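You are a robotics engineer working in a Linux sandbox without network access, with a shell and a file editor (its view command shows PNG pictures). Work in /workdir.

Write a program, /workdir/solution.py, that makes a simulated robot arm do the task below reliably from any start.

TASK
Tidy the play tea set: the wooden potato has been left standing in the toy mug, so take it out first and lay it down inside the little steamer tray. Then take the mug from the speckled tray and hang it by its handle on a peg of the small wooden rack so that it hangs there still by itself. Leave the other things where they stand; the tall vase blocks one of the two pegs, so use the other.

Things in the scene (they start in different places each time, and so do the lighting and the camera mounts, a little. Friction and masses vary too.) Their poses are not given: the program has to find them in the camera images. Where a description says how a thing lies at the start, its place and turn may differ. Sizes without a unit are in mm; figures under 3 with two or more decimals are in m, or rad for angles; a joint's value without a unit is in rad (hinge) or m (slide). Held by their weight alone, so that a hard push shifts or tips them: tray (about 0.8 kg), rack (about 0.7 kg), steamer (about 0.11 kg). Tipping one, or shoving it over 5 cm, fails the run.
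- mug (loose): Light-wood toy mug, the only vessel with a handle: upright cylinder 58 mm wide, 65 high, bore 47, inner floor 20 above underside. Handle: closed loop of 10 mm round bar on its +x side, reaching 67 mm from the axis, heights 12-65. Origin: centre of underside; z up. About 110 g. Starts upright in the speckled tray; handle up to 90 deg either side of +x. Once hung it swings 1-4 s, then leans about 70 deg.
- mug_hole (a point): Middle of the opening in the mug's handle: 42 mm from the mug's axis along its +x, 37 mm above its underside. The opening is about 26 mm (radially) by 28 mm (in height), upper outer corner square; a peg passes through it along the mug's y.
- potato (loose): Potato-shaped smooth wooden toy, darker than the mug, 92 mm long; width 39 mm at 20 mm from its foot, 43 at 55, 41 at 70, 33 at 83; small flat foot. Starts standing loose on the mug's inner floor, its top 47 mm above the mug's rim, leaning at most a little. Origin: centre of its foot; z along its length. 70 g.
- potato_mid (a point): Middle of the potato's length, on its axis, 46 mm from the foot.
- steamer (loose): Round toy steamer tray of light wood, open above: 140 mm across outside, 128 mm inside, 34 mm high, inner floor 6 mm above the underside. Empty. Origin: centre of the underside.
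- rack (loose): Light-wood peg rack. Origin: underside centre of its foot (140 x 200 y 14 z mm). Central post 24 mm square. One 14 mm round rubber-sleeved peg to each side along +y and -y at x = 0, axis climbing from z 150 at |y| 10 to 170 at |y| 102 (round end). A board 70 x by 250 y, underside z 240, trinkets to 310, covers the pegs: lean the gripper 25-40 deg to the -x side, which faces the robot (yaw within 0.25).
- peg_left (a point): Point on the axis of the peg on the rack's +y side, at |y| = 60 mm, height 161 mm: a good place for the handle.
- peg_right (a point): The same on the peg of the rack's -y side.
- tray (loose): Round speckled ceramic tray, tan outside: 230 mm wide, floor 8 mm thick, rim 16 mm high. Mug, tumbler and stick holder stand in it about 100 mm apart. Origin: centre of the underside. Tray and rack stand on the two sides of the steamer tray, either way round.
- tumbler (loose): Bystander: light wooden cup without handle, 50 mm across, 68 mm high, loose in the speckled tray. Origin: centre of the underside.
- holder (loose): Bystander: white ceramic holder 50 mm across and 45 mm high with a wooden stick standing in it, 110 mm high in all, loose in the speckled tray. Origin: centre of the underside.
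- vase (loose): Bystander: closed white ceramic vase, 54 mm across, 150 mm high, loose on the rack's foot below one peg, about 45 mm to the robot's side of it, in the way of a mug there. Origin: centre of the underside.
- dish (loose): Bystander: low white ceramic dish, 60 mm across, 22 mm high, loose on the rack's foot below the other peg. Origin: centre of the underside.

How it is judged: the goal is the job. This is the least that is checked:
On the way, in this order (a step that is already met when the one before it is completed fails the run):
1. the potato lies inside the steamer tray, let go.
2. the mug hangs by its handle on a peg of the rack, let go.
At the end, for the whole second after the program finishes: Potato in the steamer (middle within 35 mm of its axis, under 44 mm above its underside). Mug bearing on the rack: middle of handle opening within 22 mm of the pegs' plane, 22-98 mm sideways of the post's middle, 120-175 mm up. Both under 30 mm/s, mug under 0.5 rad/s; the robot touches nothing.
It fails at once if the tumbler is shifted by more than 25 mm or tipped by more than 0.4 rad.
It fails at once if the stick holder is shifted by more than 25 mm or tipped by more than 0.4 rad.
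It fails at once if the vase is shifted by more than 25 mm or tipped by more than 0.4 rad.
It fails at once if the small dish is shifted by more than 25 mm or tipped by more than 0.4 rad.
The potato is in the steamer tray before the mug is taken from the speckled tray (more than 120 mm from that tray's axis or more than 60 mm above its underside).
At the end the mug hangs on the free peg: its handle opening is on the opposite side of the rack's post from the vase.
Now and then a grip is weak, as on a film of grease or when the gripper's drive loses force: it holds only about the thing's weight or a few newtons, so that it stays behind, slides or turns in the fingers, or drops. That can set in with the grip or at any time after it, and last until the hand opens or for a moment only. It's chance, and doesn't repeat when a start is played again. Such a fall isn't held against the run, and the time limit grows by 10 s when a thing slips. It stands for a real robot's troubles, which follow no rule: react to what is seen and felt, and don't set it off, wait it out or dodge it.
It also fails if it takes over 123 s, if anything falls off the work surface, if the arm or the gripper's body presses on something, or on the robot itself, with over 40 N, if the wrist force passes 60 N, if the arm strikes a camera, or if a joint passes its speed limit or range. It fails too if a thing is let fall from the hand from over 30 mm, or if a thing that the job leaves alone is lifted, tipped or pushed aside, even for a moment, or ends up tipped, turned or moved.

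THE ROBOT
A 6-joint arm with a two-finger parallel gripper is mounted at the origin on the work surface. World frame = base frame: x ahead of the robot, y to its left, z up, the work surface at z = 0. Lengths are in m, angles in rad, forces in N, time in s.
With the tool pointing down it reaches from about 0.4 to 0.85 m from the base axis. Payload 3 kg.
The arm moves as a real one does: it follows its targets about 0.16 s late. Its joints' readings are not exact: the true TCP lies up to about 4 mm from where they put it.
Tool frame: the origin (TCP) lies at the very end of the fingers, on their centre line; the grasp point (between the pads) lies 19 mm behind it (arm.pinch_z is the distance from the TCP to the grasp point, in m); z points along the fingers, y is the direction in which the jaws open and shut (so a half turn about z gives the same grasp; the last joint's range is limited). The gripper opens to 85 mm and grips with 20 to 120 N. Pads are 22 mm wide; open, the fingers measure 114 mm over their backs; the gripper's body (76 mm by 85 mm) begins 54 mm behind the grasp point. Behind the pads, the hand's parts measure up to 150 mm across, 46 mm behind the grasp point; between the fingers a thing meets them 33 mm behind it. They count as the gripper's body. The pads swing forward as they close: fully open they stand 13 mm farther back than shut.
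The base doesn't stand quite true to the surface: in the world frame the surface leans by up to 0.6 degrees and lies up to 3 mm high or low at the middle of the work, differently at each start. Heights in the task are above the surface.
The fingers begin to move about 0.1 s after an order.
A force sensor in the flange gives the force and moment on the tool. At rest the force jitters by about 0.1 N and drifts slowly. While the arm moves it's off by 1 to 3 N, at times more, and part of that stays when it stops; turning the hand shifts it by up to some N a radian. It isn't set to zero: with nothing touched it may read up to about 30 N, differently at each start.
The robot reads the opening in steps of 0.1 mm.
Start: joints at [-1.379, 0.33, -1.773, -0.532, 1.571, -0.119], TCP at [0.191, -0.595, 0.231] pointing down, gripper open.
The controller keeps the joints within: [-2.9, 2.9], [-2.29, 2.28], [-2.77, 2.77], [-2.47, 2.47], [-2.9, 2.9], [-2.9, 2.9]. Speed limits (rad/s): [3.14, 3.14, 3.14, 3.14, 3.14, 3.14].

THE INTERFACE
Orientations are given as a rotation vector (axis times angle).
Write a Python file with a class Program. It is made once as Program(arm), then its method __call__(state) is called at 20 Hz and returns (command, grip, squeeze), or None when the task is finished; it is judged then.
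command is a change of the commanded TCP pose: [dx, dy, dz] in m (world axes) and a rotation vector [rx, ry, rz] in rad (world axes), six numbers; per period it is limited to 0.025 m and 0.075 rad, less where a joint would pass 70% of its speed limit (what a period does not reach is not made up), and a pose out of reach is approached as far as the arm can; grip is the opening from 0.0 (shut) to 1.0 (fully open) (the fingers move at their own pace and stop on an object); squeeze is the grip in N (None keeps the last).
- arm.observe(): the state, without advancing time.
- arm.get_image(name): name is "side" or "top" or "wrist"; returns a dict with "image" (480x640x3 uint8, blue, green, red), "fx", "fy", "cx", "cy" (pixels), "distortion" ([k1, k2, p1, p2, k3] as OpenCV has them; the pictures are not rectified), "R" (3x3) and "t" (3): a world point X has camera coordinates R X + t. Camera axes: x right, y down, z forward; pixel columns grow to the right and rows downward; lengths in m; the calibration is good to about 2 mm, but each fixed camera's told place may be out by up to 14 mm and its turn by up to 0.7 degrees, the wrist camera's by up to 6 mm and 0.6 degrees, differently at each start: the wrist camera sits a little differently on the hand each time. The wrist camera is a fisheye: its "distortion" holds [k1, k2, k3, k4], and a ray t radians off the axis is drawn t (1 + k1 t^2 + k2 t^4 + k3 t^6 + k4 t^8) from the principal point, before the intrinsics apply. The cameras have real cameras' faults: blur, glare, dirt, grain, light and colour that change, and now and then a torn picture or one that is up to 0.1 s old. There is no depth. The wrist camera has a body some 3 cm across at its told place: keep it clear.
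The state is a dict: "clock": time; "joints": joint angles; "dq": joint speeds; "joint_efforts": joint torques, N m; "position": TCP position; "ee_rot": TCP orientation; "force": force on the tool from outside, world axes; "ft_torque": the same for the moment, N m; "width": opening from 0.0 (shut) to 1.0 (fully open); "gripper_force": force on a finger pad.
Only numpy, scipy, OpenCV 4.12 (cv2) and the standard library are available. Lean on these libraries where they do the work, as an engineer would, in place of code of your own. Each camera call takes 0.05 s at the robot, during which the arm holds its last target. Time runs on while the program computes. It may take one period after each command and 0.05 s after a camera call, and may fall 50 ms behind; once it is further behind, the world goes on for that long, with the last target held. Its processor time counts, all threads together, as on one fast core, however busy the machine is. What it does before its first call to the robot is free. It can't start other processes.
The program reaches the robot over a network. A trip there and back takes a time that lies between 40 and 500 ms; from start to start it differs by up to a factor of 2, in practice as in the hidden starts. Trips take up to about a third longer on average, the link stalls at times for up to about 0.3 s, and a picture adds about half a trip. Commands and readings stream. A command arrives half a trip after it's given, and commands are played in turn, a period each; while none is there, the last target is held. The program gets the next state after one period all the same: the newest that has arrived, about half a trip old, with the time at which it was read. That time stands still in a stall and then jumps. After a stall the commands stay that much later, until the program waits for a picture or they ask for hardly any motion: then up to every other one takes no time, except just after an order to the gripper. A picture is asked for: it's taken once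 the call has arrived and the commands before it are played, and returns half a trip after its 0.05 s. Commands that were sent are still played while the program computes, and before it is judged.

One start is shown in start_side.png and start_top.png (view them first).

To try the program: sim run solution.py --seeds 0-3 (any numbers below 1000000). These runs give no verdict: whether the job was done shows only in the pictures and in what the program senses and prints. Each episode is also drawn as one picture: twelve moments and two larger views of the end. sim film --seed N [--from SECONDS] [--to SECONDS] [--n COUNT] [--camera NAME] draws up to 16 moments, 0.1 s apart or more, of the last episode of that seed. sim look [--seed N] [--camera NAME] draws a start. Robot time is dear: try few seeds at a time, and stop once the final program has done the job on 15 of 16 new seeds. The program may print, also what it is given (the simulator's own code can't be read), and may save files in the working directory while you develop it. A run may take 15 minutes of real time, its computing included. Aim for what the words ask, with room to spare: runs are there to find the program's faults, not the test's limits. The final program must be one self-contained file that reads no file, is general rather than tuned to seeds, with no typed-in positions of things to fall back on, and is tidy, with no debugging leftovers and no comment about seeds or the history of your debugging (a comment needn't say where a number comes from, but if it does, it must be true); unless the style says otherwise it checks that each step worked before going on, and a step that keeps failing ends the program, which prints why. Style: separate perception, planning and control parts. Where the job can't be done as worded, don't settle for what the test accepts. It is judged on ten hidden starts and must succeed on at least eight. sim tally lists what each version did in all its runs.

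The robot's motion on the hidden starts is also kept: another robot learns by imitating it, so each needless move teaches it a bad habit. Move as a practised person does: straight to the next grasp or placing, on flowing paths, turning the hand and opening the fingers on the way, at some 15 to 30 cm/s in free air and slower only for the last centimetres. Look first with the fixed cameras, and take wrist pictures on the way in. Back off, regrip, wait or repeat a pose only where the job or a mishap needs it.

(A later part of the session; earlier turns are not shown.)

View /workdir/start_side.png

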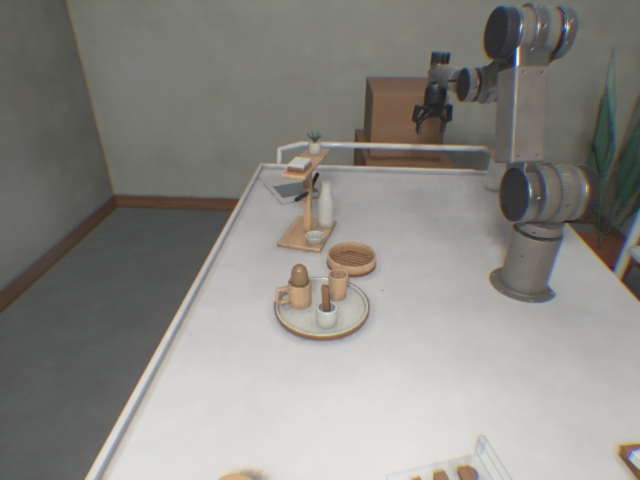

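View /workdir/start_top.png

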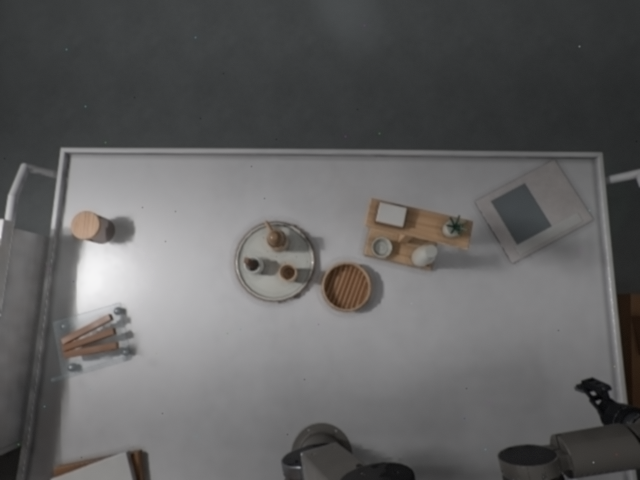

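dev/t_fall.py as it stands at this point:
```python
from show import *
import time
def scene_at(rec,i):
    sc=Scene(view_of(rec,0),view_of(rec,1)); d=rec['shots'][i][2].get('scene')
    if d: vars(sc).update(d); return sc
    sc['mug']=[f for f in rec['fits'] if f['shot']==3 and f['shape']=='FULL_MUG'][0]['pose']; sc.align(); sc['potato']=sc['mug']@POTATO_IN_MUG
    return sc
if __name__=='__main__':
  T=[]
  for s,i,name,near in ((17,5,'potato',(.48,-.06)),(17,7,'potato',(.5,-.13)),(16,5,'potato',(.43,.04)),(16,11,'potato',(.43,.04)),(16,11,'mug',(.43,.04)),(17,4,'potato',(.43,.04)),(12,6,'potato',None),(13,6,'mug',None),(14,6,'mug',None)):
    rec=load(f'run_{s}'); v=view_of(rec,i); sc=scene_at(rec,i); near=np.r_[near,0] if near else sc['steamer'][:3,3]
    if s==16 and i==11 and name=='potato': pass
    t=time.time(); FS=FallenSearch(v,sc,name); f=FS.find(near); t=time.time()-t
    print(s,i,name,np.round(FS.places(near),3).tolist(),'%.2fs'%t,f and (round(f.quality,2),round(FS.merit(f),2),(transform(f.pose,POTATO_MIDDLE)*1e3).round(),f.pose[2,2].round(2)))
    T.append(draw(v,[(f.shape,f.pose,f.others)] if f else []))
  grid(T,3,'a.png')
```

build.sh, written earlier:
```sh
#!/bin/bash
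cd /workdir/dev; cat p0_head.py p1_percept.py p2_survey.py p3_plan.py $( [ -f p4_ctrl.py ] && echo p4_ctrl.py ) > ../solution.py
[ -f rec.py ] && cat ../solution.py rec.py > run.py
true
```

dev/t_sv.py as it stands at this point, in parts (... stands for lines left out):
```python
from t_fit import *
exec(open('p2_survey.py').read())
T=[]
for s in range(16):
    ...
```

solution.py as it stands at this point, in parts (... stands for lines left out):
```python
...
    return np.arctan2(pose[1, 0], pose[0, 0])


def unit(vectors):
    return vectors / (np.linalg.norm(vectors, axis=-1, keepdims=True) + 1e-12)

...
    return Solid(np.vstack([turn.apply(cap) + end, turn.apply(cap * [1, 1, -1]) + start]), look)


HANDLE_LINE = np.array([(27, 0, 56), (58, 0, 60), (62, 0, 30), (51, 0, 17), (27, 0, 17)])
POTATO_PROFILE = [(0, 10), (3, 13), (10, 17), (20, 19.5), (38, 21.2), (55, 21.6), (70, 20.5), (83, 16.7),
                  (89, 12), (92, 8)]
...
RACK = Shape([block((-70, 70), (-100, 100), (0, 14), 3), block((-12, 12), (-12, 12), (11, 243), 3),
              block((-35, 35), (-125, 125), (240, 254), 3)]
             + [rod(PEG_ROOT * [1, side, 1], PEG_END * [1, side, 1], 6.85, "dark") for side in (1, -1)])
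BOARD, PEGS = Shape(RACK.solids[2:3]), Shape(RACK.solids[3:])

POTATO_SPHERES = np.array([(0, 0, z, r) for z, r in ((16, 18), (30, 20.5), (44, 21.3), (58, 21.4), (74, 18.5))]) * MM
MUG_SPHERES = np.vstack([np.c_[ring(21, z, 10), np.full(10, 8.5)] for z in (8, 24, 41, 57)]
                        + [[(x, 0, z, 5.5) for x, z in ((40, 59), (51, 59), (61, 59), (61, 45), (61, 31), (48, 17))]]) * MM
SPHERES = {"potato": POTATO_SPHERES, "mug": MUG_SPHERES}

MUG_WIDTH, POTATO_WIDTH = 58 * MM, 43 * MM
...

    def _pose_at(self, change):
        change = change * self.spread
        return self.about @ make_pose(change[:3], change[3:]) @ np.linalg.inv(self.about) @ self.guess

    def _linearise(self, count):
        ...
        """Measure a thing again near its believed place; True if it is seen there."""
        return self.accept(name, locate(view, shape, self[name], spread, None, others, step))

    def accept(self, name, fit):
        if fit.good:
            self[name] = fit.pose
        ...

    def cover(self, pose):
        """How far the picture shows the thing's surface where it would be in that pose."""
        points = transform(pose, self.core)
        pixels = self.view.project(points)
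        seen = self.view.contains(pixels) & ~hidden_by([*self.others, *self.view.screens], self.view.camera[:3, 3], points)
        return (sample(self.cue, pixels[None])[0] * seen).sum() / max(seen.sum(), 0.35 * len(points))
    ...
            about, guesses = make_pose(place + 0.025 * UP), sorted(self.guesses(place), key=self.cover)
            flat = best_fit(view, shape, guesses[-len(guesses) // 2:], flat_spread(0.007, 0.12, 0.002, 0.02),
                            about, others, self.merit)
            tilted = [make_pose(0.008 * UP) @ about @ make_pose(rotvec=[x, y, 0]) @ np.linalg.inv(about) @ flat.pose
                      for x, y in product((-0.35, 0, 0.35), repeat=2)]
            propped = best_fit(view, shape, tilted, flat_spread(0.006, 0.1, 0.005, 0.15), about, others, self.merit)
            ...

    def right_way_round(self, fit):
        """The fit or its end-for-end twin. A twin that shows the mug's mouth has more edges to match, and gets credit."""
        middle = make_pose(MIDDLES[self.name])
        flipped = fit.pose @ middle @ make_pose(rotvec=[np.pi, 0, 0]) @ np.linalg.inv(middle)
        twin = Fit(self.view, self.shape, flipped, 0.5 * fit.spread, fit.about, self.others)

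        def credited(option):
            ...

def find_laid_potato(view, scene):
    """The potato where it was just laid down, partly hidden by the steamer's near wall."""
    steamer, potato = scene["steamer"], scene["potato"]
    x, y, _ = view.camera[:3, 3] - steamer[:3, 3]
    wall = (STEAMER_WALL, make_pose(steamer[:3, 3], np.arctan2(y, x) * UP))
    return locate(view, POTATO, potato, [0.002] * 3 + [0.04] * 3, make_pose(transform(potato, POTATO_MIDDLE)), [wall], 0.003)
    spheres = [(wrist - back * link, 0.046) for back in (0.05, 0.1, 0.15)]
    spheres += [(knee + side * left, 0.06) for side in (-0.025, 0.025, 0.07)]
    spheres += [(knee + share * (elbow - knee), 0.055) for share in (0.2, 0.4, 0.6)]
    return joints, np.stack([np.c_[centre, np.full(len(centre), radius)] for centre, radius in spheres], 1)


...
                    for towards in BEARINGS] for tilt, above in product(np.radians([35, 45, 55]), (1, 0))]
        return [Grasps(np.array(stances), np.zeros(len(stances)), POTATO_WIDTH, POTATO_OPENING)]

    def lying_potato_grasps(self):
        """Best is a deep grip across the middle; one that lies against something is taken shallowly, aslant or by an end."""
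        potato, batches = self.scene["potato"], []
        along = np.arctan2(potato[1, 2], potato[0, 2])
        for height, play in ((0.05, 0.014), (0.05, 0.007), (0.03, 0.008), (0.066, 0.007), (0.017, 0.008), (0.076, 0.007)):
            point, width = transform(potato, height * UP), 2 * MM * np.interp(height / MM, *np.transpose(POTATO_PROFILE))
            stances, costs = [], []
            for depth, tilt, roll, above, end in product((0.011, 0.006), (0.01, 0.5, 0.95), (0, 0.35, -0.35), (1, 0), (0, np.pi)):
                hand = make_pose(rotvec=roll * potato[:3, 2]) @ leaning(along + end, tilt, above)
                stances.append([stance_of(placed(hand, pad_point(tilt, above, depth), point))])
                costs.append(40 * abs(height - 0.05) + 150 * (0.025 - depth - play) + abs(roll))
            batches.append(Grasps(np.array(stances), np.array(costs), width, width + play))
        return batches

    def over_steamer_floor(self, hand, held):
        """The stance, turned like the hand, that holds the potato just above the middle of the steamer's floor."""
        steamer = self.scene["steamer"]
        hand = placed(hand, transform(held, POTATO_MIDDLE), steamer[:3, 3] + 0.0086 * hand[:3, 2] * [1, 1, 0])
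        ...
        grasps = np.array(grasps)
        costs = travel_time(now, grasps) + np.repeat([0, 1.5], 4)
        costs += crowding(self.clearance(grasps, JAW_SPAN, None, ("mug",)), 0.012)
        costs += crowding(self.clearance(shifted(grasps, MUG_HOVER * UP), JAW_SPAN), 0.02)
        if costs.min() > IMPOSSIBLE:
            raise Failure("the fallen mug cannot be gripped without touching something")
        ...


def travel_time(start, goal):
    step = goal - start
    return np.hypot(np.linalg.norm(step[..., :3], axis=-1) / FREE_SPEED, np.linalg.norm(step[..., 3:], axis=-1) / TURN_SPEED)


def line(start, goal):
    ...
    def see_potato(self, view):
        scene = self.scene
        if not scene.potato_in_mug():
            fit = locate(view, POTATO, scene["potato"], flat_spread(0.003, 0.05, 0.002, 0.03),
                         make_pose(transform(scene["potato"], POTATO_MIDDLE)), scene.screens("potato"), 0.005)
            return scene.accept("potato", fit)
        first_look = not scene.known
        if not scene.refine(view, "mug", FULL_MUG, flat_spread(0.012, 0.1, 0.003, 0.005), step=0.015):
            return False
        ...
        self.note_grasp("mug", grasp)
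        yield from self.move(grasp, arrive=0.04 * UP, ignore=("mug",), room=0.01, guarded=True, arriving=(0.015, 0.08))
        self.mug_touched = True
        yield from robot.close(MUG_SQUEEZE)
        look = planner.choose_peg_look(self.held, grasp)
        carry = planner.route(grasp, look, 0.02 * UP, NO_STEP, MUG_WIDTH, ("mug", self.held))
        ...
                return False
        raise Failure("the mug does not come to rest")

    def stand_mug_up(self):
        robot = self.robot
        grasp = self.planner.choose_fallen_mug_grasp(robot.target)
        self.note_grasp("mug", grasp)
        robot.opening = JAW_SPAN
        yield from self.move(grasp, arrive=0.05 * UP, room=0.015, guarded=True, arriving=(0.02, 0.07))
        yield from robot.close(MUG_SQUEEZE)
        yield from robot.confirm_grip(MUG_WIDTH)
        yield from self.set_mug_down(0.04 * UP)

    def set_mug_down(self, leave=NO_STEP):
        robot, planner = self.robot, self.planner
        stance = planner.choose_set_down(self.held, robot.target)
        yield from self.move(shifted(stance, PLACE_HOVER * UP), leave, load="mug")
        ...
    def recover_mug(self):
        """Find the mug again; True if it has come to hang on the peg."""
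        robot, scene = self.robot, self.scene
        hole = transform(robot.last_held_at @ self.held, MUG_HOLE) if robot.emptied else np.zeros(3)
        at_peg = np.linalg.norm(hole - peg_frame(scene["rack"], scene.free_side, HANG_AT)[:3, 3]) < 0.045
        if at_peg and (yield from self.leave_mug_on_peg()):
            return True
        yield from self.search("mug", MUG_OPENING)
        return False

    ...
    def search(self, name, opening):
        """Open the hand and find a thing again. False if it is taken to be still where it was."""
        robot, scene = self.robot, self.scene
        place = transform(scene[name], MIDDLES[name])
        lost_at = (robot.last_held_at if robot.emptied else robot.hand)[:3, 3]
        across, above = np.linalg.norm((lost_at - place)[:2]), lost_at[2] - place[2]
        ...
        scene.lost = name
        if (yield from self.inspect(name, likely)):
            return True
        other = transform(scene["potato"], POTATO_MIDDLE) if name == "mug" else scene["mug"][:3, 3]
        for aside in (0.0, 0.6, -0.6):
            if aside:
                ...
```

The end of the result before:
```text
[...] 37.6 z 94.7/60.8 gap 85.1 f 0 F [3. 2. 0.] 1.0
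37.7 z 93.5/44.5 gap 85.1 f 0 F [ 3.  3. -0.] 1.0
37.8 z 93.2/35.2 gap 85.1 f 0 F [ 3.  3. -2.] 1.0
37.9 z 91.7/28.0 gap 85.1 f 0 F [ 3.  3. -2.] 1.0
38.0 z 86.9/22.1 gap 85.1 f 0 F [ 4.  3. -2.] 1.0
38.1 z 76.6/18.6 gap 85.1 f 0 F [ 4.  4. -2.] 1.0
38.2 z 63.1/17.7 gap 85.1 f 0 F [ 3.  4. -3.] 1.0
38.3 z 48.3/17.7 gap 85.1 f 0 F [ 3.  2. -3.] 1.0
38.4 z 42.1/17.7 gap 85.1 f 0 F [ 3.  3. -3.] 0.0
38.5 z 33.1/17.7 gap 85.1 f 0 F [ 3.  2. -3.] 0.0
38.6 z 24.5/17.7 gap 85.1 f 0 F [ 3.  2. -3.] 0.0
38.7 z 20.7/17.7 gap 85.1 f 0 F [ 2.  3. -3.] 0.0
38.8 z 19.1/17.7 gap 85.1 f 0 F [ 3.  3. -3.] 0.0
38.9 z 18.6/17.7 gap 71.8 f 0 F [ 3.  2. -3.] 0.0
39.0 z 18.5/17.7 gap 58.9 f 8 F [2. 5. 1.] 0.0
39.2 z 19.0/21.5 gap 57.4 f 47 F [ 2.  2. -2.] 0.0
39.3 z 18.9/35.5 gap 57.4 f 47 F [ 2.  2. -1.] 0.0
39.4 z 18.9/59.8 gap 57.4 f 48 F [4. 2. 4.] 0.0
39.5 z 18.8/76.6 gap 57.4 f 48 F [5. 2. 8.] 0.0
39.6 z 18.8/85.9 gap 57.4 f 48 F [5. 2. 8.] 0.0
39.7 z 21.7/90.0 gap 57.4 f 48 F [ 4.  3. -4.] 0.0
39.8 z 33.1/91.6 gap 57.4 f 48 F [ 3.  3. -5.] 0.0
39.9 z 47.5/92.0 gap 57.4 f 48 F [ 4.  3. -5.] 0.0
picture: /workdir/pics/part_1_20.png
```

```bash
cd /workdir/dev && export OMP_NUM_THREADS=1 OPENBLAS_NUM_THREADS=1 && python3 - <<'P'
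def sub(path, old, new):
    s=open(path).read(); assert s.count(old)==1,(path,old,s.count(old)); open(path,'w').write(s.replace(old,new))
c='p4_ctrl.py'
sub(c,'''            fit = locate(view, POTATO, scene["potato"], flat_spread(0.003, 0.05, 0.002, 0.03),
                         make_pose(transform(scene["potato"], POTATO_MIDDLE)), scene.screens("potato"), 0.005)
            return scene.accept("potato", fit)
''','''            return scene.refine_fallen(view, "potato", POTATO)
''')
sub('p2_survey.py','''    def accept(self''','''    def refine_fallen(self, view, name, shape):
        """The same for a thing that may lie any way up."""
        about, spread = make_pose(self.middle(name)), flat_spread(0.003, 0.05, 0.002, 0.03)
        return self.accept(name, locate(view, shape, self[name], spread, about, self.screens(name), 0.005))

    def middle(self, name):
        return transform(self[name], MIDDLES[name])

    def accept(self''')
sub(c,'place = transform(scene[name], MIDDLES[name])','place = scene.middle(name)')
sub(c,'''other = transform(scene["potato"], POTATO_MIDDLE) if name == "mug" else scene["mug"][:3, 3]''','''other = scene.middle("potato" if name == "mug" else "mug")''')
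s=open(c).read()
a=s.index('    def stand_mug_up'); b=s.index('        yield from robot.close(MUG_SQUEEZE)',a)
s=s[:a]+'''    def stand_mug_up(self):
        robot, planner = self.robot, self.planner
        grasp = planner.choose_fallen_mug_grasp(robot.target)
        robot.opening = JAW_SPAN
        yield from self.move(shifted(grasp, MUG_HOVER * backward(grasp)), self.rise_if_low())
        yield from self.measure(lambda view: self.scene.refine_fallen(view, "mug", MUG), "it is not seen where it fell")

        grasp = planner.choose_fallen_mug_grasp(robot.target)
        self.note_grasp("mug", grasp)
        yield from self.move(grasp, arrive=0.05 * backward(grasp), ignore=("mug",), room=0.012,
                             guarded=True, arriving=(0.02, 0.07))
'''+s[b:]
a=s.index('        hole = transform(robot.last_held_at'); b=s.index('        yield from self.search("mug"')
s=s[:a]+'''        if robot.emptied:
            across, out = scene.off_peg(robot.last_held_at @ self.held)
            if across < 0.02 and 0 < out < 0.115 and (yield from self.leave_mug_on_peg()):
                return True
'''+s[b:]
open(c,'w').write(s)
sub('p3_plan.py','shifted(grasps, MUG_HOVER * UP), JAW_SPAN), 0.02)','shifted(grasps, MUG_HOVER * backward(grasps)), JAW_SPAN), 0.02)')
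P
./build.sh; cat > t_surv.py <<'P'
from t_fall import *
for s in range(22):
    try: rec=load(f'run_{s}'); top,side=view_of(rec,0),view_of(rec,1)
    except Exception as e: print(s,e); continue
    plan,wood=Plan(top),np.clip(top.wood,0,.3); a,st=find_steamer(plan,wood); b,rk=find_rack(plan,wood); c,tr=find_tray(plan,st,rk); d=find_cups(plan,tr)[0]
    sc=Scene(top,side)
    print(s,'scores %.2f %.2f %.2f %.2f'%(a,b,c,d),'tray-steamer %.3f'%np.linalg.norm((tr-st)[:2,3]),'tray',tr[:2,3].round(2),'mug r %.3f'%np.linalg.norm((sc['mug']-tr)[:2,3]),'vote %.2f'%find_free_side(top,side,sc['rack']))
P
python3 t_surv.py; awk 'length>120{print FILENAME":"FNR": "length}' p?_*.py; python3 -m pyflakes ../solution.py 2>&1 | head
```

```text
0 scores 0.19 0.17 0.98 1.24 tray-steamer 0.208 tray [ 0.56 -0.18] mug r 0.055 vote 1.05
1 scores 0.24 0.17 0.97 0.92 tray-steamer 0.260 tray [0.66 0.16] mug r 0.055 vote 0.79
2 scores 0.21 0.17 0.98 1.31 tray-steamer 0.215 tray [ 0.63 -0.13] mug r 0.057 vote 1.45
3 scores 0.22 0.16 0.89 0.95 tray-steamer 0.243 tray [0.58 0.26] mug r 0.053 vote -1.01
4 scores 0.24 0.19 1.09 1.34 tray-steamer 0.230 tray [ 0.64 -0.29] mug r 0.054 vote -1.52
5 scores 0.23 0.16 0.90 1.19 tray-steamer 0.231 tray [0.69 0.16] mug r 0.064 vote 1.04
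6 scores 0.22 0.16 1.20 1.18 tray-steamer 0.238 tray [ 0.68 -0.12] mug r 0.068 vote -1.99
7 scores 0.24 0.18 1.30 1.03 tray-steamer 0.245 tray [0.57 0.24] mug r 0.050 vote 0.70
8 scores 0.22 0.17 0.80 1.32 tray-steamer 0.227 tray [ 0.56 -0.22] mug r 0.061 vote -1.80
9 scores 0.24 0.21 1.11 0.98 tray-steamer 0.233 tray [0.56 0.23] mug r 0.058 vote -0.98
10 scores 0.23 0.20 1.00 1.28 tray-steamer 0.227 tray [ 0.65 -0.26] mug r 0.057 vote -2.17
11 scores 0.23 0.17 0.90 1.26 tray-steamer 0.207 tray [ 0.49 -0.24] mug r 0.063 vote 1.30
12 scores 0.25 0.17 1.20 1.17 tray-steamer 0.234 tray [0.52 0.3 ] mug r 0.055 vote 1.32
13 scores 0.24 0.15 0.99 1.23 tray-steamer 0.230 tray [0.54 0.25] mug r 0.056 vote 1.35
14 scores 0.24 0.23 0.93 0.97 tray-steamer 0.234 tray [0.53 0.3 ] mug r 0.054 vote -0.83
15 scores 0.24 0.20 1.21 0.94 tray-steamer 0.224 tray [ 0.57 -0.12] mug r 0.057 vote 0.83
16 scores 0.24 0.17 1.39 0.89 tray-steamer 0.226 tray [0.49 0.25] mug r 0.062 vote 1.23
17 scores 0.24 0.22 0.93 1.23 tray-steamer 0.228 tray [ 0.52 -0.17] mug r 0.061 vote -1.86
18 scores 0.24 0.16 1.06 0.92 tray-steamer 0.249 tray [0.54 0.11] mug r 0.061 vote 0.77
19 scores 0.23 0.20 1.28 1.09 tray-steamer 0.221 tray [0.61 0.12] mug r 0.059 vote -1.66
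20 scores 0.24 0.17 1.04 0.95 tray-steamer 0.234 tray [0.53 0.28] mug r 0.058 vote 0.49
21 scores 0.22 0.22 1.24 1.09 tray-steamer 0.209 tray [ 0.58 -0.12] mug r 0.056 vote 0.93
p0_head.py:133: 123
p1_percept.py:84: 122
p2_survey.py:71: 122
p2_survey.py:96: 122
p2_survey.py:284: 123
p2_survey.py:310: 122
p2_survey.py:326: 131
p2_survey.py:339: 125
p2_survey.py:346: 122
p3_plan.py:76: 125
p3_plan.py:79: 136
p3_plan.py:269: 125
p3_plan.py:272: 122
p3_plan.py:273: 121
p3_plan.py:275: 130
p3_plan.py:286: 128
p3_plan.py:318: 121
p3_plan.py:329: 123
p3_plan.py:363: 122
p3_plan.py:393: 127
p3_plan.py:409: 132
p3_plan.py:445: 140
p3_plan.py:456: 125
```

```bash
cd /workdir/dev && awk 'length>120{print FILENAME":"FNR": "$0}' p?_*.py
```

```text
p0_head.py:133:                         + [[(x, 0, z, 5.5) for x, z in ((40, 59), (51, 59), (61, 59), (61, 45), (61, 31), (48, 17))]]) * MM
p1_percept.py:84:         along = np.interp(np.arange(0.5, 6 * count) * total[-1] / (6 * count), np.r_[0, total], np.arange(len(total) + 1))
p2_survey.py:71:     score += 2 * plan.contrast(tan, abs(np.hypot(x, y) - 0.116) < 0.004, abs(abs(np.hypot(x, y) - 0.116) - 0.012) < 0.003)
p2_survey.py:96:               plan.best(as_tumbler, plan.distance(b) < 0.012, TRAY_FLOOR)) for a, b in ((first, second), (second, first))]
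p2_survey.py:284:         seen = self.view.contains(pixels) & ~hidden_by([*self.others, *self.view.screens], self.view.camera[:3, 3], points)
p2_survey.py:310:         """The fit or its end-for-end twin. A twin that shows the mug's mouth has more edges to match, and gets credit."""
p2_survey.py:326:         slipped = [make_pose(-slide * UP) @ between_pads @ make_pose(rotvec=[0, turn, 0]) @ np.linalg.inv(between_pads) @ fit.guess
p2_survey.py:339:     return locate(view, POTATO, potato, [0.002] * 3 + [0.04] * 3, make_pose(transform(potato, POTATO_MIDDLE)), [wall], 0.003)
p2_survey.py:346:     pegs = [make_pose(peg_frame(rack, scene.free_side, HANG_AT + walk)[:3, 3], facing * UP) for walk in (0, -0.01, -0.02)]
p3_plan.py:76:     """Joint angles for the stances (beyond the limits if out of reach), and spheres (x, y, z, radius) on the arm's links."""
p3_plan.py:79:     base = np.arctan2(wrist[:, 1], wrist[:, 0]) - np.arcsin(WRIST_OFFSET / np.maximum(np.hypot(wrist[:, 0], wrist[:, 1]), WRIST_OFFSET))
p3_plan.py:269:         """Best is a deep grip across the middle; one that lies against something is taken shallowly, aslant or by an end."""
p3_plan.py:272:         for height, play in ((0.05, 0.014), (0.05, 0.007), (0.03, 0.008), (0.066, 0.007), (0.017, 0.008), (0.076, 0.007)):
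p3_plan.py:273:             point, width = transform(potato, height * UP), 2 * MM * np.interp(height / MM, *np.transpose(POTATO_PROFILE))
p3_plan.py:275:             for depth, tilt, roll, above, end in product((0.011, 0.006), (0.01, 0.5, 0.95), (0, 0.35, -0.35), (1, 0), (0, np.pi)):
p3_plan.py:286:         parts = moved_spheres(hand, np.vstack([moved_spheres(held, POTATO_SPHERES), hand_spheres(POTATO_RELEASE, self.camera)]))
p3_plan.py:318:             close = [self.clearance(shifted(grasps, shift), gap, None, ("potato",)) for shift in (0 * back, 0.02 * back)]
p3_plan.py:329:             total = costs[:, None] + travel_time(grasps[:, None], placings) + placing_costs + travel_time(placings, onward)
p3_plan.py:363:         threading = np.array([[self.on_peg(held, lean, distance) for distance in (STAND_OFF, HANG_AT)] for lean in leans])
p3_plan.py:393:             room = self.clearance(line(shifted(grasp, MUG_HOVER * UP), grasp)[::8], MUG_OPENING, None, ("mug", "potato")).min()
p3_plan.py:409:             grasps.append(stance_of(placed(leaning(mouth + end, tilt, above), corner, transform(mug, [0, 0, height]) - 0.011 * UP)))
p3_plan.py:445:             costs[k] += 5 * hidden_by([(RACK, self.scene["rack"])], transform(stance_pose(stance), self.camera), place[None] + 0.03 * UP)[0]
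p3_plan.py:456:     return np.hypot(np.linalg.norm(step[..., :3], axis=-1) / FREE_SPEED, np.linalg.norm(step[..., 3:], axis=-1) / TURN_SPEED)
```

```bash
cd /workdir/dev && export OMP_NUM_THREADS=1 OPENBLAS_NUM_THREADS=1 && python3 - <<'P'
def sub(path, old, new):
    s=open(path).read(); assert s.count(old)==1,(path,old,s.count(old)); open(path,'w').write(s.replace(old,new))
h,p,v,l,c='p0_head.py','p1_percept.py','p2_survey.py','p3_plan.py','p4_ctrl.py'
s=open(h).read(); a=s.index('MUG_SPHERES = '); b=s.index('SPHERES = {')
s=s[:a]+'''HANDLE_SPHERES = [(x, 0, z, 5.5) for x, z in ((40, 59), (51, 59), (61, 59), (61, 45), (61, 31), (48, 17))]
MUG_SPHERES = np.vstack([*(np.c_[ring(21, z, 10), np.full(10, 8.5)] for z in (8, 24, 41, 57)), HANDLE_SPHERES]) * MM
'''+s[b:]
s=s.replace('POTATO_SPHERES = np','# Spheres (x, y, z, radius) that fill the two things that are carried.\nPOTATO_SPHERES = np')
s=s.replace('BOARD, PEGS = Shape(RACK.solids[2:3]), Shape(RACK.solids[3:])','BOARD = Shape(RACK.solids[2:3])')
s=s.replace('HANDLE_LINE = np','# Shapes are given in mm, each in its thing\'s own frame.\nHANDLE_LINE = np')
s=s.replace('''def unit(vectors):''','''def about_frame(frame, motion):
    """A motion given along the axes of a frame and about its origin, as a motion in the world."""
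    return frame @ motion @ np.linalg.inv(frame)


def unit(vectors):''')
open(h,'w').write(s)
sub(p,'''        along = np.interp(np.arange(0.5, 6 * count) * total[-1] / (6 * count), np.r_[0, total], np.arange(len(total) + 1))
''','''        evenly = np.arange(0.5, 6 * count) * total[-1] / (6 * count)
        along = np.interp(evenly, np.r_[0, total], np.arange(len(total) + 1))
''')
sub(p,'self.about @ make_pose(change[:3], change[3:]) @ np.linalg.inv(self.about) @ self.guess','about_frame(self.about, make_pose(change[:3], change[3:])) @ self.guess')
sub(v,'''    score += 2 * plan.contrast(tan, abs(np.hypot(x, y) - 0.116) < 0.004, abs(abs(np.hypot(x, y) - 0.116) - 0.012) < 0.003)
''','''    off_rim = abs(np.hypot(x, y) - 0.116)
    score += 2 * plan.contrast(tan, off_rim < 0.004, abs(off_rim - 0.012) < 0.003)
''')
sub(v,'''              plan.best(as_tumbler, plan.distance(b) < 0.012, TRAY_FLOOR)) for a, b in ((first, second), (second, first))]
''','''              plan.best(as_tumbler, plan.distance(b) < 0.012, TRAY_FLOOR))
             for a, b in ((first, second), (second, first))]
''')
sub(v,'''        points = transform(pose, self.core)
''','''        points, eye = transform(pose, self.core), self.view.camera[:3, 3]
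''')
sub(v,'*self.view.screens], self.view.camera[:3, 3], points)','*self.view.screens], eye, points)')
sub(v,'''"""The fit or its end-for-end twin. A twin that shows the mug's mouth has more edges to match, and gets credit."""''','''"""The fit or its end-for-end twin. Showing the mug's mouth means more edges to match, and gets credit."""''')
sub(v,'''        middle = make_pose(MIDDLES[self.name])
        flipped = fit.pose @ middle @ make_pose(rotvec=[np.pi, 0, 0]) @ np.linalg.inv(middle)
''','''        flipped = fit.pose @ about_frame(make_pose(MIDDLES[self.name]), make_pose(rotvec=[np.pi, 0, 0]))
''')
sub(v,'make_pose(0.008 * UP) @ about @ make_pose(rotvec=[x, y, 0]) @ np.linalg.inv(about) @ flat.pose','about_frame(about, make_pose(0.008 * UP, [x, y, 0])) @ flat.pose')
sub(v,'make_pose(-slide * UP) @ between_pads @ make_pose(rotvec=[0, turn, 0]) @ np.linalg.inv(between_pads) @ fit.guess','make_pose(-slide * UP) @ about_frame(between_pads, make_pose(rotvec=[0, turn, 0])) @ fit.guess')
sub(v,'''    steamer, potato = scene["steamer"], scene["potato"]
''','''    steamer, about = scene["steamer"], make_pose(scene.middle("potato"))
''')
sub(v,'locate(view, POTATO, potato, [0.002] * 3 + [0.04] * 3, make_pose(transform(potato, POTATO_MIDDLE)), [wall], 0.003)','locate(view, POTATO, scene["potato"], [0.002] * 3 + [0.04] * 3, about, [wall], 0.003)')
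sub(v,'''HANG_AT + walk)[:3, 3], facing * UP) for walk in (0, -0.01, -0.02)]''','''HANG_AT - walk)[:3, 3], facing * UP) for walk in (0, 0.01, 0.02)]''')
sub(l,'''"""Joint angles for the stances (beyond the limits if out of reach), and spheres (x, y, z, radius) on the arm's links."""''','''"""Joint angles for the stances (beyond the limits if out of reach), and spheres that fill the arm's links."""''')
sub(l,'''    base = np.arctan2(wrist[:, 1], wrist[:, 0]) - np.arcsin(WRIST_OFFSET / np.maximum(np.hypot(wrist[:, 0], wrist[:, 1]), WRIST_OFFSET))
''','''    radius = np.maximum(np.hypot(wrist[:, 0], wrist[:, 1]), WRIST_OFFSET)
    base = np.arctan2(wrist[:, 1], wrist[:, 0]) - np.arcsin(WRIST_OFFSET / radius)
''')
sub(l,'np.c_[centre, np.full(len(centre), radius)] for centre, radius in spheres','np.c_[centre, np.full(len(centre), size)] for centre, size in spheres')
s=open(l).read(); a=s.index('    def lying_potato_grasps'); b=s.index('    def over_steamer_floor')
s=s[:a]+'''    def lying_potato_grasps(self):
        """Best is a deep grip across the middle; against an obstacle it may be shallow, aslant or at an end."""
        potato, batches = self.scene["potato"], []
        along = np.arctan2(potato[1, 2], potato[0, 2])
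        manners = list(product((0.011, 0.006), (0.01, 0.5, 0.95), (0, 0.35, -0.35), (1, 0), (0, np.pi)))
        for height, play in np.array([(50, 14), (50, 7), (30, 8), (66, 7), (17, 8), (76, 7)]) * MM:
            point, stances, costs = transform(potato, height * UP), [], []
            for depth, tilt, roll, above, end in manners:
                hand = make_pose(rotvec=roll * potato[:3, 2]) @ leaning(along + end, tilt, above)
                stances.append([stance_of(placed(hand, pad_point(tilt, above, depth), point))])
                costs.append(40 * abs(height - 0.05) + 150 * (0.025 - depth - play) + abs(roll))
            width = 2 * np.interp(height, *np.transpose(POTATO_PROFILE) * MM)
            batches.append(Grasps(np.array(stances), np.array(costs), width, width + play))
        return batches

'''+s[b:]
open(l,'w').write(s)
sub(l,'''        parts = moved_spheres(hand, np.vstack([moved_spheres(held, POTATO_SPHERES), hand_spheres(POTATO_RELEASE, self.camera)]))
''','''        parts = np.vstack([moved_spheres(hand @ held, POTATO_SPHERES),
                           moved_spheres(hand, hand_spheres(POTATO_RELEASE, self.camera))])
''')
sub(l,'shifted(grasps, shift), gap, None, ("potato",)) for shift in (0 * back, 0.02 * back)]','shifted(grasps, away * back), gap, None, ("potato",)) for away in (0, 0.02)]')
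sub(l,'''            total = costs[:, None] + travel_time(grasps[:, None], placings) + placing_costs + travel_time(placings, onward)
''','''            placing_costs += travel_time(placings, onward)
            total = costs[:, None] + travel_time(grasps[:, None], placings) + placing_costs
''')
sub(l,'self.on_peg(held, lean, distance) for distance in (STAND_OFF, HANG_AT)] for lean in leans])','self.on_peg(held, lean, out) for out in (STAND_OFF, HANG_AT)] for lean in leans])')
sub(l,'''            room = self.clearance(line(shifted(grasp, MUG_HOVER * UP), grasp)[::8], MUG_OPENING, None, ("mug", "potato")).min()
''','''            descent = line(shifted(grasp, MUG_HOVER * UP), grasp)[::8]
            room = self.clearance(descent, MUG_OPENING, None, ("mug", "potato")).min()
''')
sub(l,'''            grasps.append(stance_of(placed(leaning(mouth + end, tilt, above), corner, transform(mug, [0, 0, height]) - 0.011 * UP)))
''','''            point = transform(mug, height * UP) - 0.011 * UP
            grasps.append(stance_of(placed(leaning(mouth + end, tilt, above), corner, point)))
''')
sub(l,'''            costs[k] += 5 * hidden_by([(RACK, self.scene["rack"])], transform(stance_pose(stance), self.camera), place[None] + 0.03 * UP)[0]
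''','''            eye = transform(stance_pose(stance), self.camera)
            costs[k] += 5 * hidden_by([(RACK, self.scene["rack"])], eye, place[None] + 0.03 * UP)[0]
''')
sub(l,'''    step = goal - start
    return np.hypot(np.linalg.norm(step[..., :3], axis=-1) / FREE_SPEED, np.linalg.norm(step[..., 3:], axis=-1) / TURN_SPEED)
''','''    return np.linalg.norm((goal - start) / np.repeat([FREE_SPEED, TURN_SPEED], 3), axis=-1)
''')
P
./build.sh; awk 'length>120{print FILENAME":"FNR": "$0}' p?_*.py; python3 - <<'P'
import ast,re,collections
src=open('/workdir/solution.py').read(); t=ast.parse(src)
words=collections.Counter(re.findall(r'[A-Za-z_]\w*',src))
defs=set()
for n in ast.walk(t):
    if isinstance(n,(ast.FunctionDef,ast.ClassDef)): defs.add(n.name)
    if isinstance(n,ast.Name) and isinstance(n.ctx,ast.Store): defs.add(n.id)
    if isinstance(n,ast.Attribute) and isinstance(n.ctx,ast.Store): defs.add(n.attr)
    if isinstance(n,ast.alias): defs.add(n.asname or n.name)
print([d for d in defs if words[d]<2])
for f in ast.walk(t):
    if isinstance(f,ast.FunctionDef):
        st={n.id for n in ast.walk(f) if isinstance(n,ast.Name) and isinstance(n.ctx,ast.Store)}|{a.arg for a in f.args.args}
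        ld={n.id for n in ast.walk(f) if isinstance(n,ast.Name) and isinstance(n.ctx,ast.Load)}
        if st-ld-{'_','self'}: print(f.name,st-ld)
P
python3 t_lying.py | head -3; python3 t_fall.py | cut -c1-20,60-; python3 mc.py 30 | tail -12; sed -n '/^# Control/,$p' ../solution.py
```

```text
['__setitem__', '__call__', '__getitem__', 'Program']
17 [ 506.77 -103.45   23.5 ] z 17 open 46 tilt 0.35 clear 1.3 t 0.5
18 [443.9    1.7   15.42] z 76 open 44 tilt 0.01 clear 6.2 t 0.6
17 5 potato [[0.51, 0.76s (np.float32(0.8), np.float64(0.78), array([ 507., -103.,   25.]), np.float64(-0.0))
17 7 potato [[0.51, s (np.float32(0.7), np.float64(0.6), array([ 506., -102.,   28.]), np.float64(0.01))
16 5 potato [[0.485,24s None
16 11 potato [[0.44,[0.43, 0.04, 0.005]] 1.82s (np.float32(0.52), np.float64(0.46), array([437.,  50.,  25.]), np.float64(0.01))
16 11 mug [[0.485, 0.43, 0.04, 0.005]] 0.59s (np.float32(0.81), np.float64(0.81), array([485., 201.,  53.]), np.float64(1.0))
17 4 potato [[0.385,[0.48, -0.105, 0.005], [0.43, 0.04, 0.003]] 1.89s (np.float32(0.73), np.float64(0.73), array([ 495., -103.,   24.]), np.float64(-0.01))
12 6 potato [[0.473,1.18s None
13 6 mug [[0.619, 0.469, 0.022, 0.003]] 0.65s (np.float32(0.84), np.float64(0.84), array([581., 220.,  51.]), np.float64(1.0))
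14 6 mug [[0.587, 0.447, 0.08, 0.002]] 0.67s (np.float32(0.87), np.float64(0.82), array([594., 294.,  50.]), np.float64(1.0))
hover   T [1.6  2.04 3.45 3.8  4.  ] clear [42.36 42.89 44.72 88.26 93.77] zmax [230.76 230.82 235.72 302.01 328.91] cpu [0.01 0.01 0.1  0.17 0.18] qd 1.68 worst 17
in      T [0.85 0.85 0.85 0.95 0.95] clear [ 7.49 10.15 12.81 12.81 12.81] zmax [137.79 137.79 137.79 147.45 147.53] cpu [0.02 0.02 0.03 0.03 0.07] qd 1.4 worst 27
carry   T [2.   2.07 2.38 2.58 2.6 ] clear [13.35 13.52 13.96 14.24 14.34] zmax [164.33 164.59 172.66 183.75 195.52] cpu [0.02 0.02 0.03 0.1  0.16] qd 1.77 worst 3
down    T [0.85 0.85 0.85 0.85 0.85] clear [3. 3. 3. 3. 3.] zmax [82.68 82.68 82.68 84.46 84.46] cpu [0.02 0.02 0.02 0.03 0.03] qd 0.85 worst 0
tomug   T [1.15 1.2  1.45 1.73 1.75] clear [24.62 24.71 41.72 50.04 50.85] zmax [122.   122.   122.   138.14 139.65] cpu [0.02 0.02 0.03 0.14 0.24] qd 1.75 worst 12
min     T [0.85 0.85 0.85 0.85 0.85] clear [ 9.75 10.39 21.29 39.18 40.69] zmax [121.1 121.1 121.1 121.1 121.1] cpu [0.01 0.02 0.02 0.03 0.03] qd 0.9 worst 0
torack  T [1.35 1.5  2.03 3.28 3.45] clear [21.81 22.81 24.13 45.6  51.72] zmax [144.86 149.21 177.22 228.05 250.39] cpu [0.02 0.02 0.13 0.26 0.31] qd 1.71 worst 6
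thread  T [1.35 1.35 1.45 1.55 1.6 ] clear [2.4  4.64 5.76 9.61 9.71] zmax [145.2  145.2  149.1  173.47 175.16] cpu [0.02 0.02 0.03 0.12 0.22] qd 1.77 worst 12
lean [22.   22.87 24.18 37.   40.  ]
merit [ 0.98  3.3   5.97 23.23 23.49]
twist 0.1 above 0.8
# Control
# ======================================================================================

POTATO_SQUEEZE, MUG_SQUEEZE, FIRM_SQUEEZE = 40.0, 45.0, 70.0
BUMP_FORCE = 14.0
EMPTY_GAP = 0.018
SETTLE_TICKS = 6


class Mishap(Exception):
    """Something went wrong that another try may mend."""


class Robot:
    """Streams stances and gripper orders. Methods that take time are generators of commands."""

    def __init__(self, arm, state):
        self.arm, self.state = arm, state
        self.target = stance_of(self.hand)
        self.opening, self.squeeze = JAW_SPAN, POTATO_SQUEEZE
        self.grip_gap = None
        self.last_held_at = self.hand
        self.camera = None

    @property
    def hand(self):
        return make_pose(self.state["position"], self.state["ee_rot"])

    @property
    def gap(self):
        return self.state["width"] * JAW_SPAN

    @property
    def holding(self):
        return self.grip_gap is not None and self.gap >= EMPTY_GAP

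    @property
    def emptied(self):
        """Whether the fingers have fallen shut since they gripped something."""
        return self.grip_gap is not None and self.gap < EMPTY_GAP

    def update(self, state):
        """Take in a reading; a grip that is felt to weaken is tightened."""
        self.state = state
        if self.holding:
            if self.gap > self.grip_gap - 0.005:
                self.last_held_at = self.hand
            if state["gripper_force"] < 0.7 * self.squeeze:
                self.squeeze = FIRM_SQUEEZE

    def command(self, stance):
        turn = stance_rotation(stance) * stance_rotation(self.target).inv()
        change = np.r_[stance[:3] - self.target[:3], turn.as_rotvec()]
        self.target = stance
        return change, self.opening / JAW_SPAN, self.squeeze

    def hold(self, ticks):
        for _ in range(ticks):
            yield self.command(self.target)

    def follow(self, path, opening=None, guarded=False, **pace):
        """Move along a path, setting the fingers once under way. Brake if the load is lost; go back on a bump."""
        stances, forces = timed(path, **pace), []
        for tick, stance in enumerate(stances):
            if opening is not None and np.linalg.norm(stance[:3] - path[0, :3]) > 0.04:
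                self.opening = opening
            yield self.command(stance)
            forces.append(self.state["force"])
            if self.emptied:
                yield from self._brake(stances[tick:])
                raise Mishap("it slipped out of the fingers")
            if guarded and min(np.linalg.norm(force - forces[-10:][0]) for force in forces[-2:]) > BUMP_FORCE:
                for earlier in stances[tick::-1]:
                    yield self.command(earlier)
                raise Mishap("the hand bumped into something")
        if opening is not None:
            self.opening = opening

    def _brake(self, stances):
        ticks = np.arange(len(stances))
        for progress in np.cumsum([0.8, 0.6, 0.4, 0.2]):
            yield self.command(np.array([np.interp(progress, ticks, column) for column in stances.T]))

    def look(self, settle=SETTLE_TICKS):
        """A wrist view, taken once the arm has caught up with its target."""
        yield from self.hold(settle)
        view = View(self.arm.get_image("wrist"))
        self.update(self.arm.observe())
        if self.emptied:
            raise Mishap("it slipped out of the fingers")
        return self.camera.correct(view, self.gap)

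    def close(self, squeeze):
        yield from self.hold(2)
        self.opening, self.squeeze = 0.0, squeeze
        yield from self.hold(1)

    def confirm_grip(self, width):
        """Go on as soon as the fingers are felt to press on something of about that width."""
        for _ in range(40):
            yield from self.hold(1)
            if self.gap < width - 0.009:
                raise Mishap("the fingers closed on nothing")
            if self.gap < width + 0.004 and self.state["gripper_force"] > 0.5 * self.squeeze:
                self.grip_gap, self.last_held_at = self.gap, self.hand
                return
        raise Mishap("the grip did not take")

    def release(self, opening):
        yield from self.hold(2)
        self.opening, self.grip_gap = opening, None
        yield from self.hold(4)


# ======================================================================================
# The task
# ======================================================================================

NO_STEP = np.zeros(3)
TRIES = 6


class Task:
    """The steps of the job. A step that meets a Mishap is taken up again from the state it left."""

    def __init__(self, arm, state):
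        self.robot = robot = Robot(arm, state)
        self.scene = self.insist(lambda: Scene(View(arm.get_image("top")), View(arm.get_image("side"))))
        robot.camera = self.insist(lambda: WristCamera(View(arm.get_image("wrist")), robot.hand))
        self.planner = Planner(self.scene, robot.camera.told[:3, 3])
        self.held, self.slides = None, 0
        self.mug_touched = False

    @staticmethod
    def insist(measure):
        """Repeat a measurement that a poor picture has spoilt."""
        for _ in range(TRIES - 1):
            with suppress(Failure):
                return measure()
        return measure()

    def run(self):
        yield from self.persist("potato", self.lay_potato, self.recover_potato)
        yield from self.persist("mug", self.hang_mug, self.recover_mug)
        print("Done: the potato lies in the steamer and the mug hangs on the free peg.")

    def persist(self, name, step, recover):
        for attempt in range(TRIES):
            try:
                done = attempt > 0 and not self.robot.holding and (yield from recover())
                if not done:
                    yield from step()
                return
            except Mishap as mishap:
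                print(f"Trouble with the {name}: {mishap}.")
        raise Failure(f"moving the {name} keeps failing")

    def move(self, goal, leave=NO_STEP, arrive=NO_STEP, load=None, ignore=(), room=ROOM, **how):
        """Plan a path and follow it. load is the name of the thing in the hand."""
        robot = self.robot
        if travel_time(robot.target, goal) < 0.002:
            return
        gap = robot.grip_gap or max(robot.opening, how.get("opening", 0))
        path = self.planner.route(robot.target, goal, leave, arrive, gap, load and (load, self.held), ignore, room)
        yield from robot.follow(path, **how)

    def rise_if_low(self):
        """A first straight piece upward, for a hand whose fingers are down among things."""
        return 0.035 * UP * (self.robot.target[2] < self.scene["table"][2, 3] + 0.085)

    def measure(self, find, complaint):
        """Look with the wrist camera until find(view) gives something."""
        for settle in (SETTLE_TICKS, 0, 0):
            found = find((yield from self.robot.look(settle)))
            if found:
                return found
        raise Mishap(complaint)

    def note_grasp(self, name, grasp):
        self.held, self.slides = np.linalg.inv(stance_pose(grasp)) @ self.scene[name], 0

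    def note_held(self, fit, point, tolerance):
        """Keep where a fit puts the load in the hand, and count the looks running at which a point of it had moved."""
        was, self.held = self.held, np.linalg.inv(fit.view.hand) @ fit.pose
        moved = np.linalg.norm(transform(self.held, point) - transform(was, point)) > tolerance
        self.slides = self.slides + 1 if moved else 0

    def withdraw(self):
        target = self.robot.target
        yield from self.robot.follow(line(target, shifted(target, WITHDRAWAL * backward(target))), leaving=(0.02, 0.12))

    # ---- the potato ----

    def lay_potato(self):
        """A potato that has turned in the fingers is swung flat again; the second time it is set down as it hangs."""
        robot, planner, scene = self.robot, self.planner, self.scene
        if not robot.holding:
            yield from self.fetch_potato()
        fit = yield from self.measure(self.see_potato_over_steamer, "it is not seen in the hand")
        self.note_held(fit, [0, 0, 0], 0.022)
        if self.slides > 1:
            placing = planner.over_steamer_floor(stance_pose(robot.target), self.held)
        else:
            placing = planner.choose_placing(self.held, robot.target)
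        if self.slides == 1:
            yield from self.move(shifted(placing, PLACE_HOVER * UP), load="potato")
            raise Mishap("it has turned in the fingers")
        scene["potato"] = make_pose(-SET_DOWN_GAP * UP) @ stance_pose(placing) @ self.held
        yield from self.move(placing, arrive=0.03 * UP, load="potato", room=0.008, guarded=True, arriving=(0.015, 0.06))
        yield from robot.release(POTATO_RELEASE)
        yield from self.measure(self.see_potato_lying, "it is not seen lying in the steamer")

    def fetch_potato(self):
        """Take the potato and bring it over the steamer."""
        robot, planner, scene = self.robot, self.planner, self.scene
        grasp, batch, placing = planner.choose_potato_moves(robot.target)
        on_axis = transform(np.linalg.inv(scene["potato"]), grasp[:3]) * UP
        aim = transform(scene["potato"], on_axis)
        yield from self.move(shifted(grasp, POTATO_HOVER * backward(grasp)), self.rise_if_low(),
                             room=ROOM if scene.known else 0.045, opening=batch.opening)
        yield from self.measure(self.see_potato, "it is not seen where it was expected")

        grasp = shifted(grasp, transform(scene["potato"], on_axis) - aim)
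        self.note_grasp("potato", grasp)
        yield from self.move(grasp, arrive=0.03 * backward(grasp), ignore=("potato",), room=0.012,
                             guarded=True, arriving=(0.015, 0.08))
        yield from robot.close(POTATO_SQUEEZE)
        above = shifted(planner.choose_placing(self.held, placing), PLACE_HOVER * UP)
        carry = planner.route(grasp, above, 0.055 * UP, NO_STEP, batch.width, ("potato", self.held))
        yield from robot.confirm_grip(batch.width)
        yield from robot.follow(carry, leaving=(0.03, 0.12))

    def see_potato(self, view):
        scene = self.scene
        if not scene.potato_in_mug():
            return scene.refine_fallen(view, "potato", POTATO)
        first_look = not scene.known
        if not scene.refine(view, "mug", FULL_MUG, flat_spread(0.012, 0.1, 0.003, 0.005), step=0.015):
            return False
        if first_look:
            scene.align()
        scene["potato"] = scene["mug"] @ POTATO_IN_MUG
        return scene.refine(view, "potato", POTATO, flat_spread(0.001, 0, 0.0005, 0.02), [(MUG, scene["mug"])])

    def see_potato_over_steamer(self, view):
        fit = find_in_hand(view, POTATO, self.held)
        self.scene.refine(view, "steamer", STEAMER, flat_spread(0.005, 0, 0.002, 0.005), [(POTATO, fit.pose)], 0.008)
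        return fit if fit.quality > 0.3 else None

    def see_potato_lying(self, view):
        fit = find_laid_potato(view, self.scene)
        if fit.quality < 0.32:
            return False
        self.scene["potato"] = fit.pose
        return self.scene.in_steamer(fit.pose)

    def recover_potato(self):
        """Find the potato again; True if it has come to lie in the steamer."""
        if "potato" not in self.scene.known:
            return False
        found = yield from self.search("potato", POTATO_OPENING)
        return found and self.scene.in_steamer(self.scene["potato"])

    # ---- the mug ----

    def hang_mug(self):
        """A mug that keeps sliding in the fingers, or has turned too far, is set down and gripped anew."""
        robot, planner = self.robot, self.planner
        if robot.holding and self.slides and (self.slides > 1 or planner.choose_lean(self.held)[0] < 0.004):
            yield from self.set_mug_down()
        if robot.holding:
            yield from self.move(planner.choose_peg_look(self.held, robot.target), load="mug", room=0.012)
        else:
            if abs(self.scene["mug"][2, 2]) < 0.9:
                yield from self.stand_mug_up()
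            yield from self.fetch_mug()
        yield from self.thread_handle()
        if not (yield from self.leave_mug_on_peg()):
            raise Mishap("it is not seen hanging")

    def fetch_mug(self):
        """Take the mug and bring it to where the wrist camera sees the free peg."""
        robot, planner = self.robot, self.planner
        hover = shifted(planner.mug_grasp(planner.choose_twist()), MUG_HOVER * UP)
        yield from self.move(hover, self.rise_if_low(), ignore=("potato",), opening=MUG_OPENING, leaving=(0.015, 0.12))
        yield from self.measure(self.see_mug, "it is not seen where it was expected")

        grasp = planner.mug_grasp(planner.choose_twist())
        self.note_grasp("mug", grasp)
        yield from self.move(grasp, arrive=0.04 * UP, ignore=("mug",), room=0.01, guarded=True, arriving=(0.015, 0.08))
        self.mug_touched = True
        yield from robot.close(MUG_SQUEEZE)
        look = planner.choose_peg_look(self.held, grasp)
        carry = planner.route(grasp, look, 0.02 * UP, NO_STEP, MUG_WIDTH, ("mug", self.held))
        yield from robot.confirm_grip(MUG_WIDTH)
        yield from robot.follow(carry, leaving=(0.01, 0.12))

    def see_mug(self, view):
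        scene = self.scene
        before = scene["mug"]
        if not scene.refine(view, "mug", MUG, flat_spread(0.004, 0.1, 0.002, 0.005), step=0.008):
            return False
        if not self.mug_touched and np.linalg.norm((scene["mug"] - before)[:3, 3]) < 0.01:
            scene.align()
        scene.refine(view, "holder", HOLDER, flat_spread(0.003, 0, 0.001))
        scene.refine(view, "tumbler", TUMBLER, flat_spread(0.002, 0, 0.001))
        return True

    def see_mug_at_rack(self, view):
        scene = self.scene
        fit = find_in_hand(view, MUG, self.held, [(RACK, scene["rack"])])
        known = "rack" in scene.known
        spread = flat_spread(0.003, 0.008, 0.002, 0.006) if known else flat_spread(0.006, 0.015, 0.003, 0.008)
        others = [(MUG, fit.pose), *rack_things(scene["rack"], scene.free_side)]
        return fit if fit.good and scene.refine(view, "rack", RACK, spread, others, 0.008) else None

    def thread_handle(self):
        """Slide the handle onto the peg, and see that it is on."""
        robot, planner, scene = self.robot, self.planner, self.scene
        fit = yield from self.measure(self.see_mug_at_rack, "it is not seen together with the rack")
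        self.note_held(fit, MUG_HOLE, 0.006)
        if self.slides:
            raise Mishap("it has slid in the fingers")

        _, lean = planner.choose_lean(self.held)
        entry, end = (planner.on_peg(self.held, lean, distance) for distance in (STAND_OFF, HANG_AT))
        way_in = planner.route(robot.target, end, NO_STEP, (entry - end)[:3], MUG_WIDTH, ("mug", self.held), room=0.012)
        way_in[:, 2] -= 0.002 * np.clip(1 - np.linalg.norm((way_in - end)[:, :3], axis=1) / 0.02, 0, 1)
        scene["mug"] = stance_pose(end) @ self.held
        yield from robot.follow(way_in, guarded=True, arriving=(0.055, 0.07))
        try:
            yield from self.measure(self.see_mug_on_peg, "its handle is not seen on the peg")
        except Mishap:
            if robot.holding:
                yield from robot.follow(way_in[::-1], leaving=(0.055, 0.07))
            raise

    def see_mug_on_peg(self, view):
        fit = self.see_mug_at_rack(view)
        if fit is None:
            return False
        across, out = self.scene.off_peg(fit.pose)
        return across < 0.013 and 0.04 < out < 0.09

    def leave_mug_on_peg(self):
        """Let go and draw back. True once the mug is seen hanging and its outline stays put; False if it is not there.

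        The pauses between pictures are uneven, so that a swing cannot keep step with them.
        """
        yield from self.robot.release(MUG_RELEASE)
        yield from self.withdraw()
        fit, calm, unseen = None, 0, 0
        for count in range(30):
            view = yield from self.robot.look(5 - 2 * (count % 3))
            calm = calm + 1 if fit and outline_shift(fit, view) < 1.0 else 0
            if calm == 3:
                return True
            fit = find_hanging(view, self.scene)
            unseen = 0 if fit else unseen + 1
            if unseen == 6:
                return False
        raise Failure("the mug does not come to rest")

    def stand_mug_up(self):
        robot, planner = self.robot, self.planner
        grasp = planner.choose_fallen_mug_grasp(robot.target)
        robot.opening = JAW_SPAN
        yield from self.move(shifted(grasp, MUG_HOVER * backward(grasp)), self.rise_if_low())
        yield from self.measure(lambda view: self.scene.refine_fallen(view, "mug", MUG), "it is not seen where it fell")

        grasp = planner.choose_fallen_mug_grasp(robot.target)
        self.note_grasp("mug", grasp)
        yield from self.move(grasp, arrive=0.05 * backward(grasp), ignore=("mug",), room=0.012,
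                             guarded=True, arriving=(0.02, 0.07))
        yield from robot.close(MUG_SQUEEZE)
        yield from robot.confirm_grip(MUG_WIDTH)
        yield from self.set_mug_down(0.04 * UP)

    def set_mug_down(self, leave=NO_STEP):
        robot, planner = self.robot, self.planner
        stance = planner.choose_set_down(self.held, robot.target)
        yield from self.move(shifted(stance, PLACE_HOVER * UP), leave, load="mug")
        fit = find_in_hand((yield from robot.look()), MUG, self.held)
        if fit.good:
            self.note_held(fit, MUG_MIDDLE, 0.006)
            stance = planner.choose_set_down(self.held, stance)
        self.scene["mug"] = make_pose(-SET_DOWN_GAP * UP) @ stance_pose(stance) @ self.held
        yield from self.move(stance, arrive=0.03 * UP, load="mug", room=0.01, guarded=True, arriving=(0.015, 0.05))
        yield from robot.release(JAW_SPAN)
        yield from self.withdraw()

    def recover_mug(self):
        """Find the mug again; True if it has come to hang on the peg."""
        robot, scene = self.robot, self.scene
        if robot.emptied:
            across, out = scene.off_peg(robot.last_held_at @ self.held)
            if across < 0.02 and 0 < out < 0.115 and (yield from self.leave_mug_on_peg()):
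                return True
        yield from self.search("mug", MUG_OPENING)
        return False

    # ---- finding a thing again ----

    def search(self, name, opening):
        """Open the hand and find a thing again. False if it is taken to be still where it was."""
        robot, scene = self.robot, self.scene
        place = scene.middle(name)
        lost_at = (robot.last_held_at if robot.emptied else robot.hand)[:3, 3]
        across, above = np.linalg.norm((lost_at - place)[:2]), lost_at[2] - place[2]
        stayed = robot.opening == 0 and across < 0.035 and above < 0.09 and place[2] < 0.09
        likely = lost_at + 0.4 * (robot.target[:3] - lost_at) if robot.emptied else place
        if robot.opening == 0:
            yield from robot.release(opening)
        if stayed and not (name == "potato" and scene.in_steamer(scene[name])):
            return False

        scene.lost = name
        if (yield from self.inspect(name, likely)):
            return True
        other = scene.middle("potato" if name == "mug" else "mug")
        for aside in (0.0, 0.6, -0.6):
            if aside:
                bearing = np.arctan2(lost_at[1], lost_at[0]) + aside
                yield from self.move(np.array([0.4 * np.cos(bearing), 0.4 * np.sin(bearing), 0.3, 0, 0, bearing]))
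                yield from robot.hold(SETTLE_TICKS)
            for spot in scene.new_wood(View(robot.arm.get_image("top")), lost_at, other):
                if (yield from self.inspect(name, spot)):
                    return True
        if name == "potato" and scene.potato_in_mug():
            scene.lost = None
            return False
        raise Failure(f"the {name} is not found again")

    def inspect(self, name, place):
        """Look down on a place for a thing, and at what it may have knocked."""
        robot, scene = self.robot, self.scene
        stance = self.planner.choose_view(np.r_[place[:2], scene.floor_under(place)], robot.target)
        if stance is None:
            return False
        yield from self.move(stance, self.rise_if_low())
        view = yield from robot.look()
        for other, shape in (("steamer", STEAMER), ("tumbler", TUMBLER), ("holder", HOLDER), ("mug", MUG)):
            if other != name:
                scene.refine(view, other, shape, flat_spread(0.005, 0.05, 0.001))
        fit = FallenSearch(view, scene, name).find(place)
        if fit is not None:
            scene[name] = fit.pose
        return fit is not None


class Program:
    def __init__(self, arm):
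        self.arm = arm
        self.task = self.steps = None

    def __call__(self, state):
        try:
            if self.task is None:
                self.task = Task(self.arm, state)
                self.steps = self.task.run()
            self.task.robot.update(state)
            return next(self.steps, None)
        except Failure as reason:
            print(f"Stopped: {reason}.")
            return None
Traceback (most recent call last):
  File "/workdir/dev/t_lying.py", line 12, in <module>
    f=FallenSearch(v,sc,'potato').find(v.hand[:3,3]); sc['potato']=f.pose
                                                                   ^^^^^^
AttributeError: 'NoneType' object has no attribute 'pose'
```

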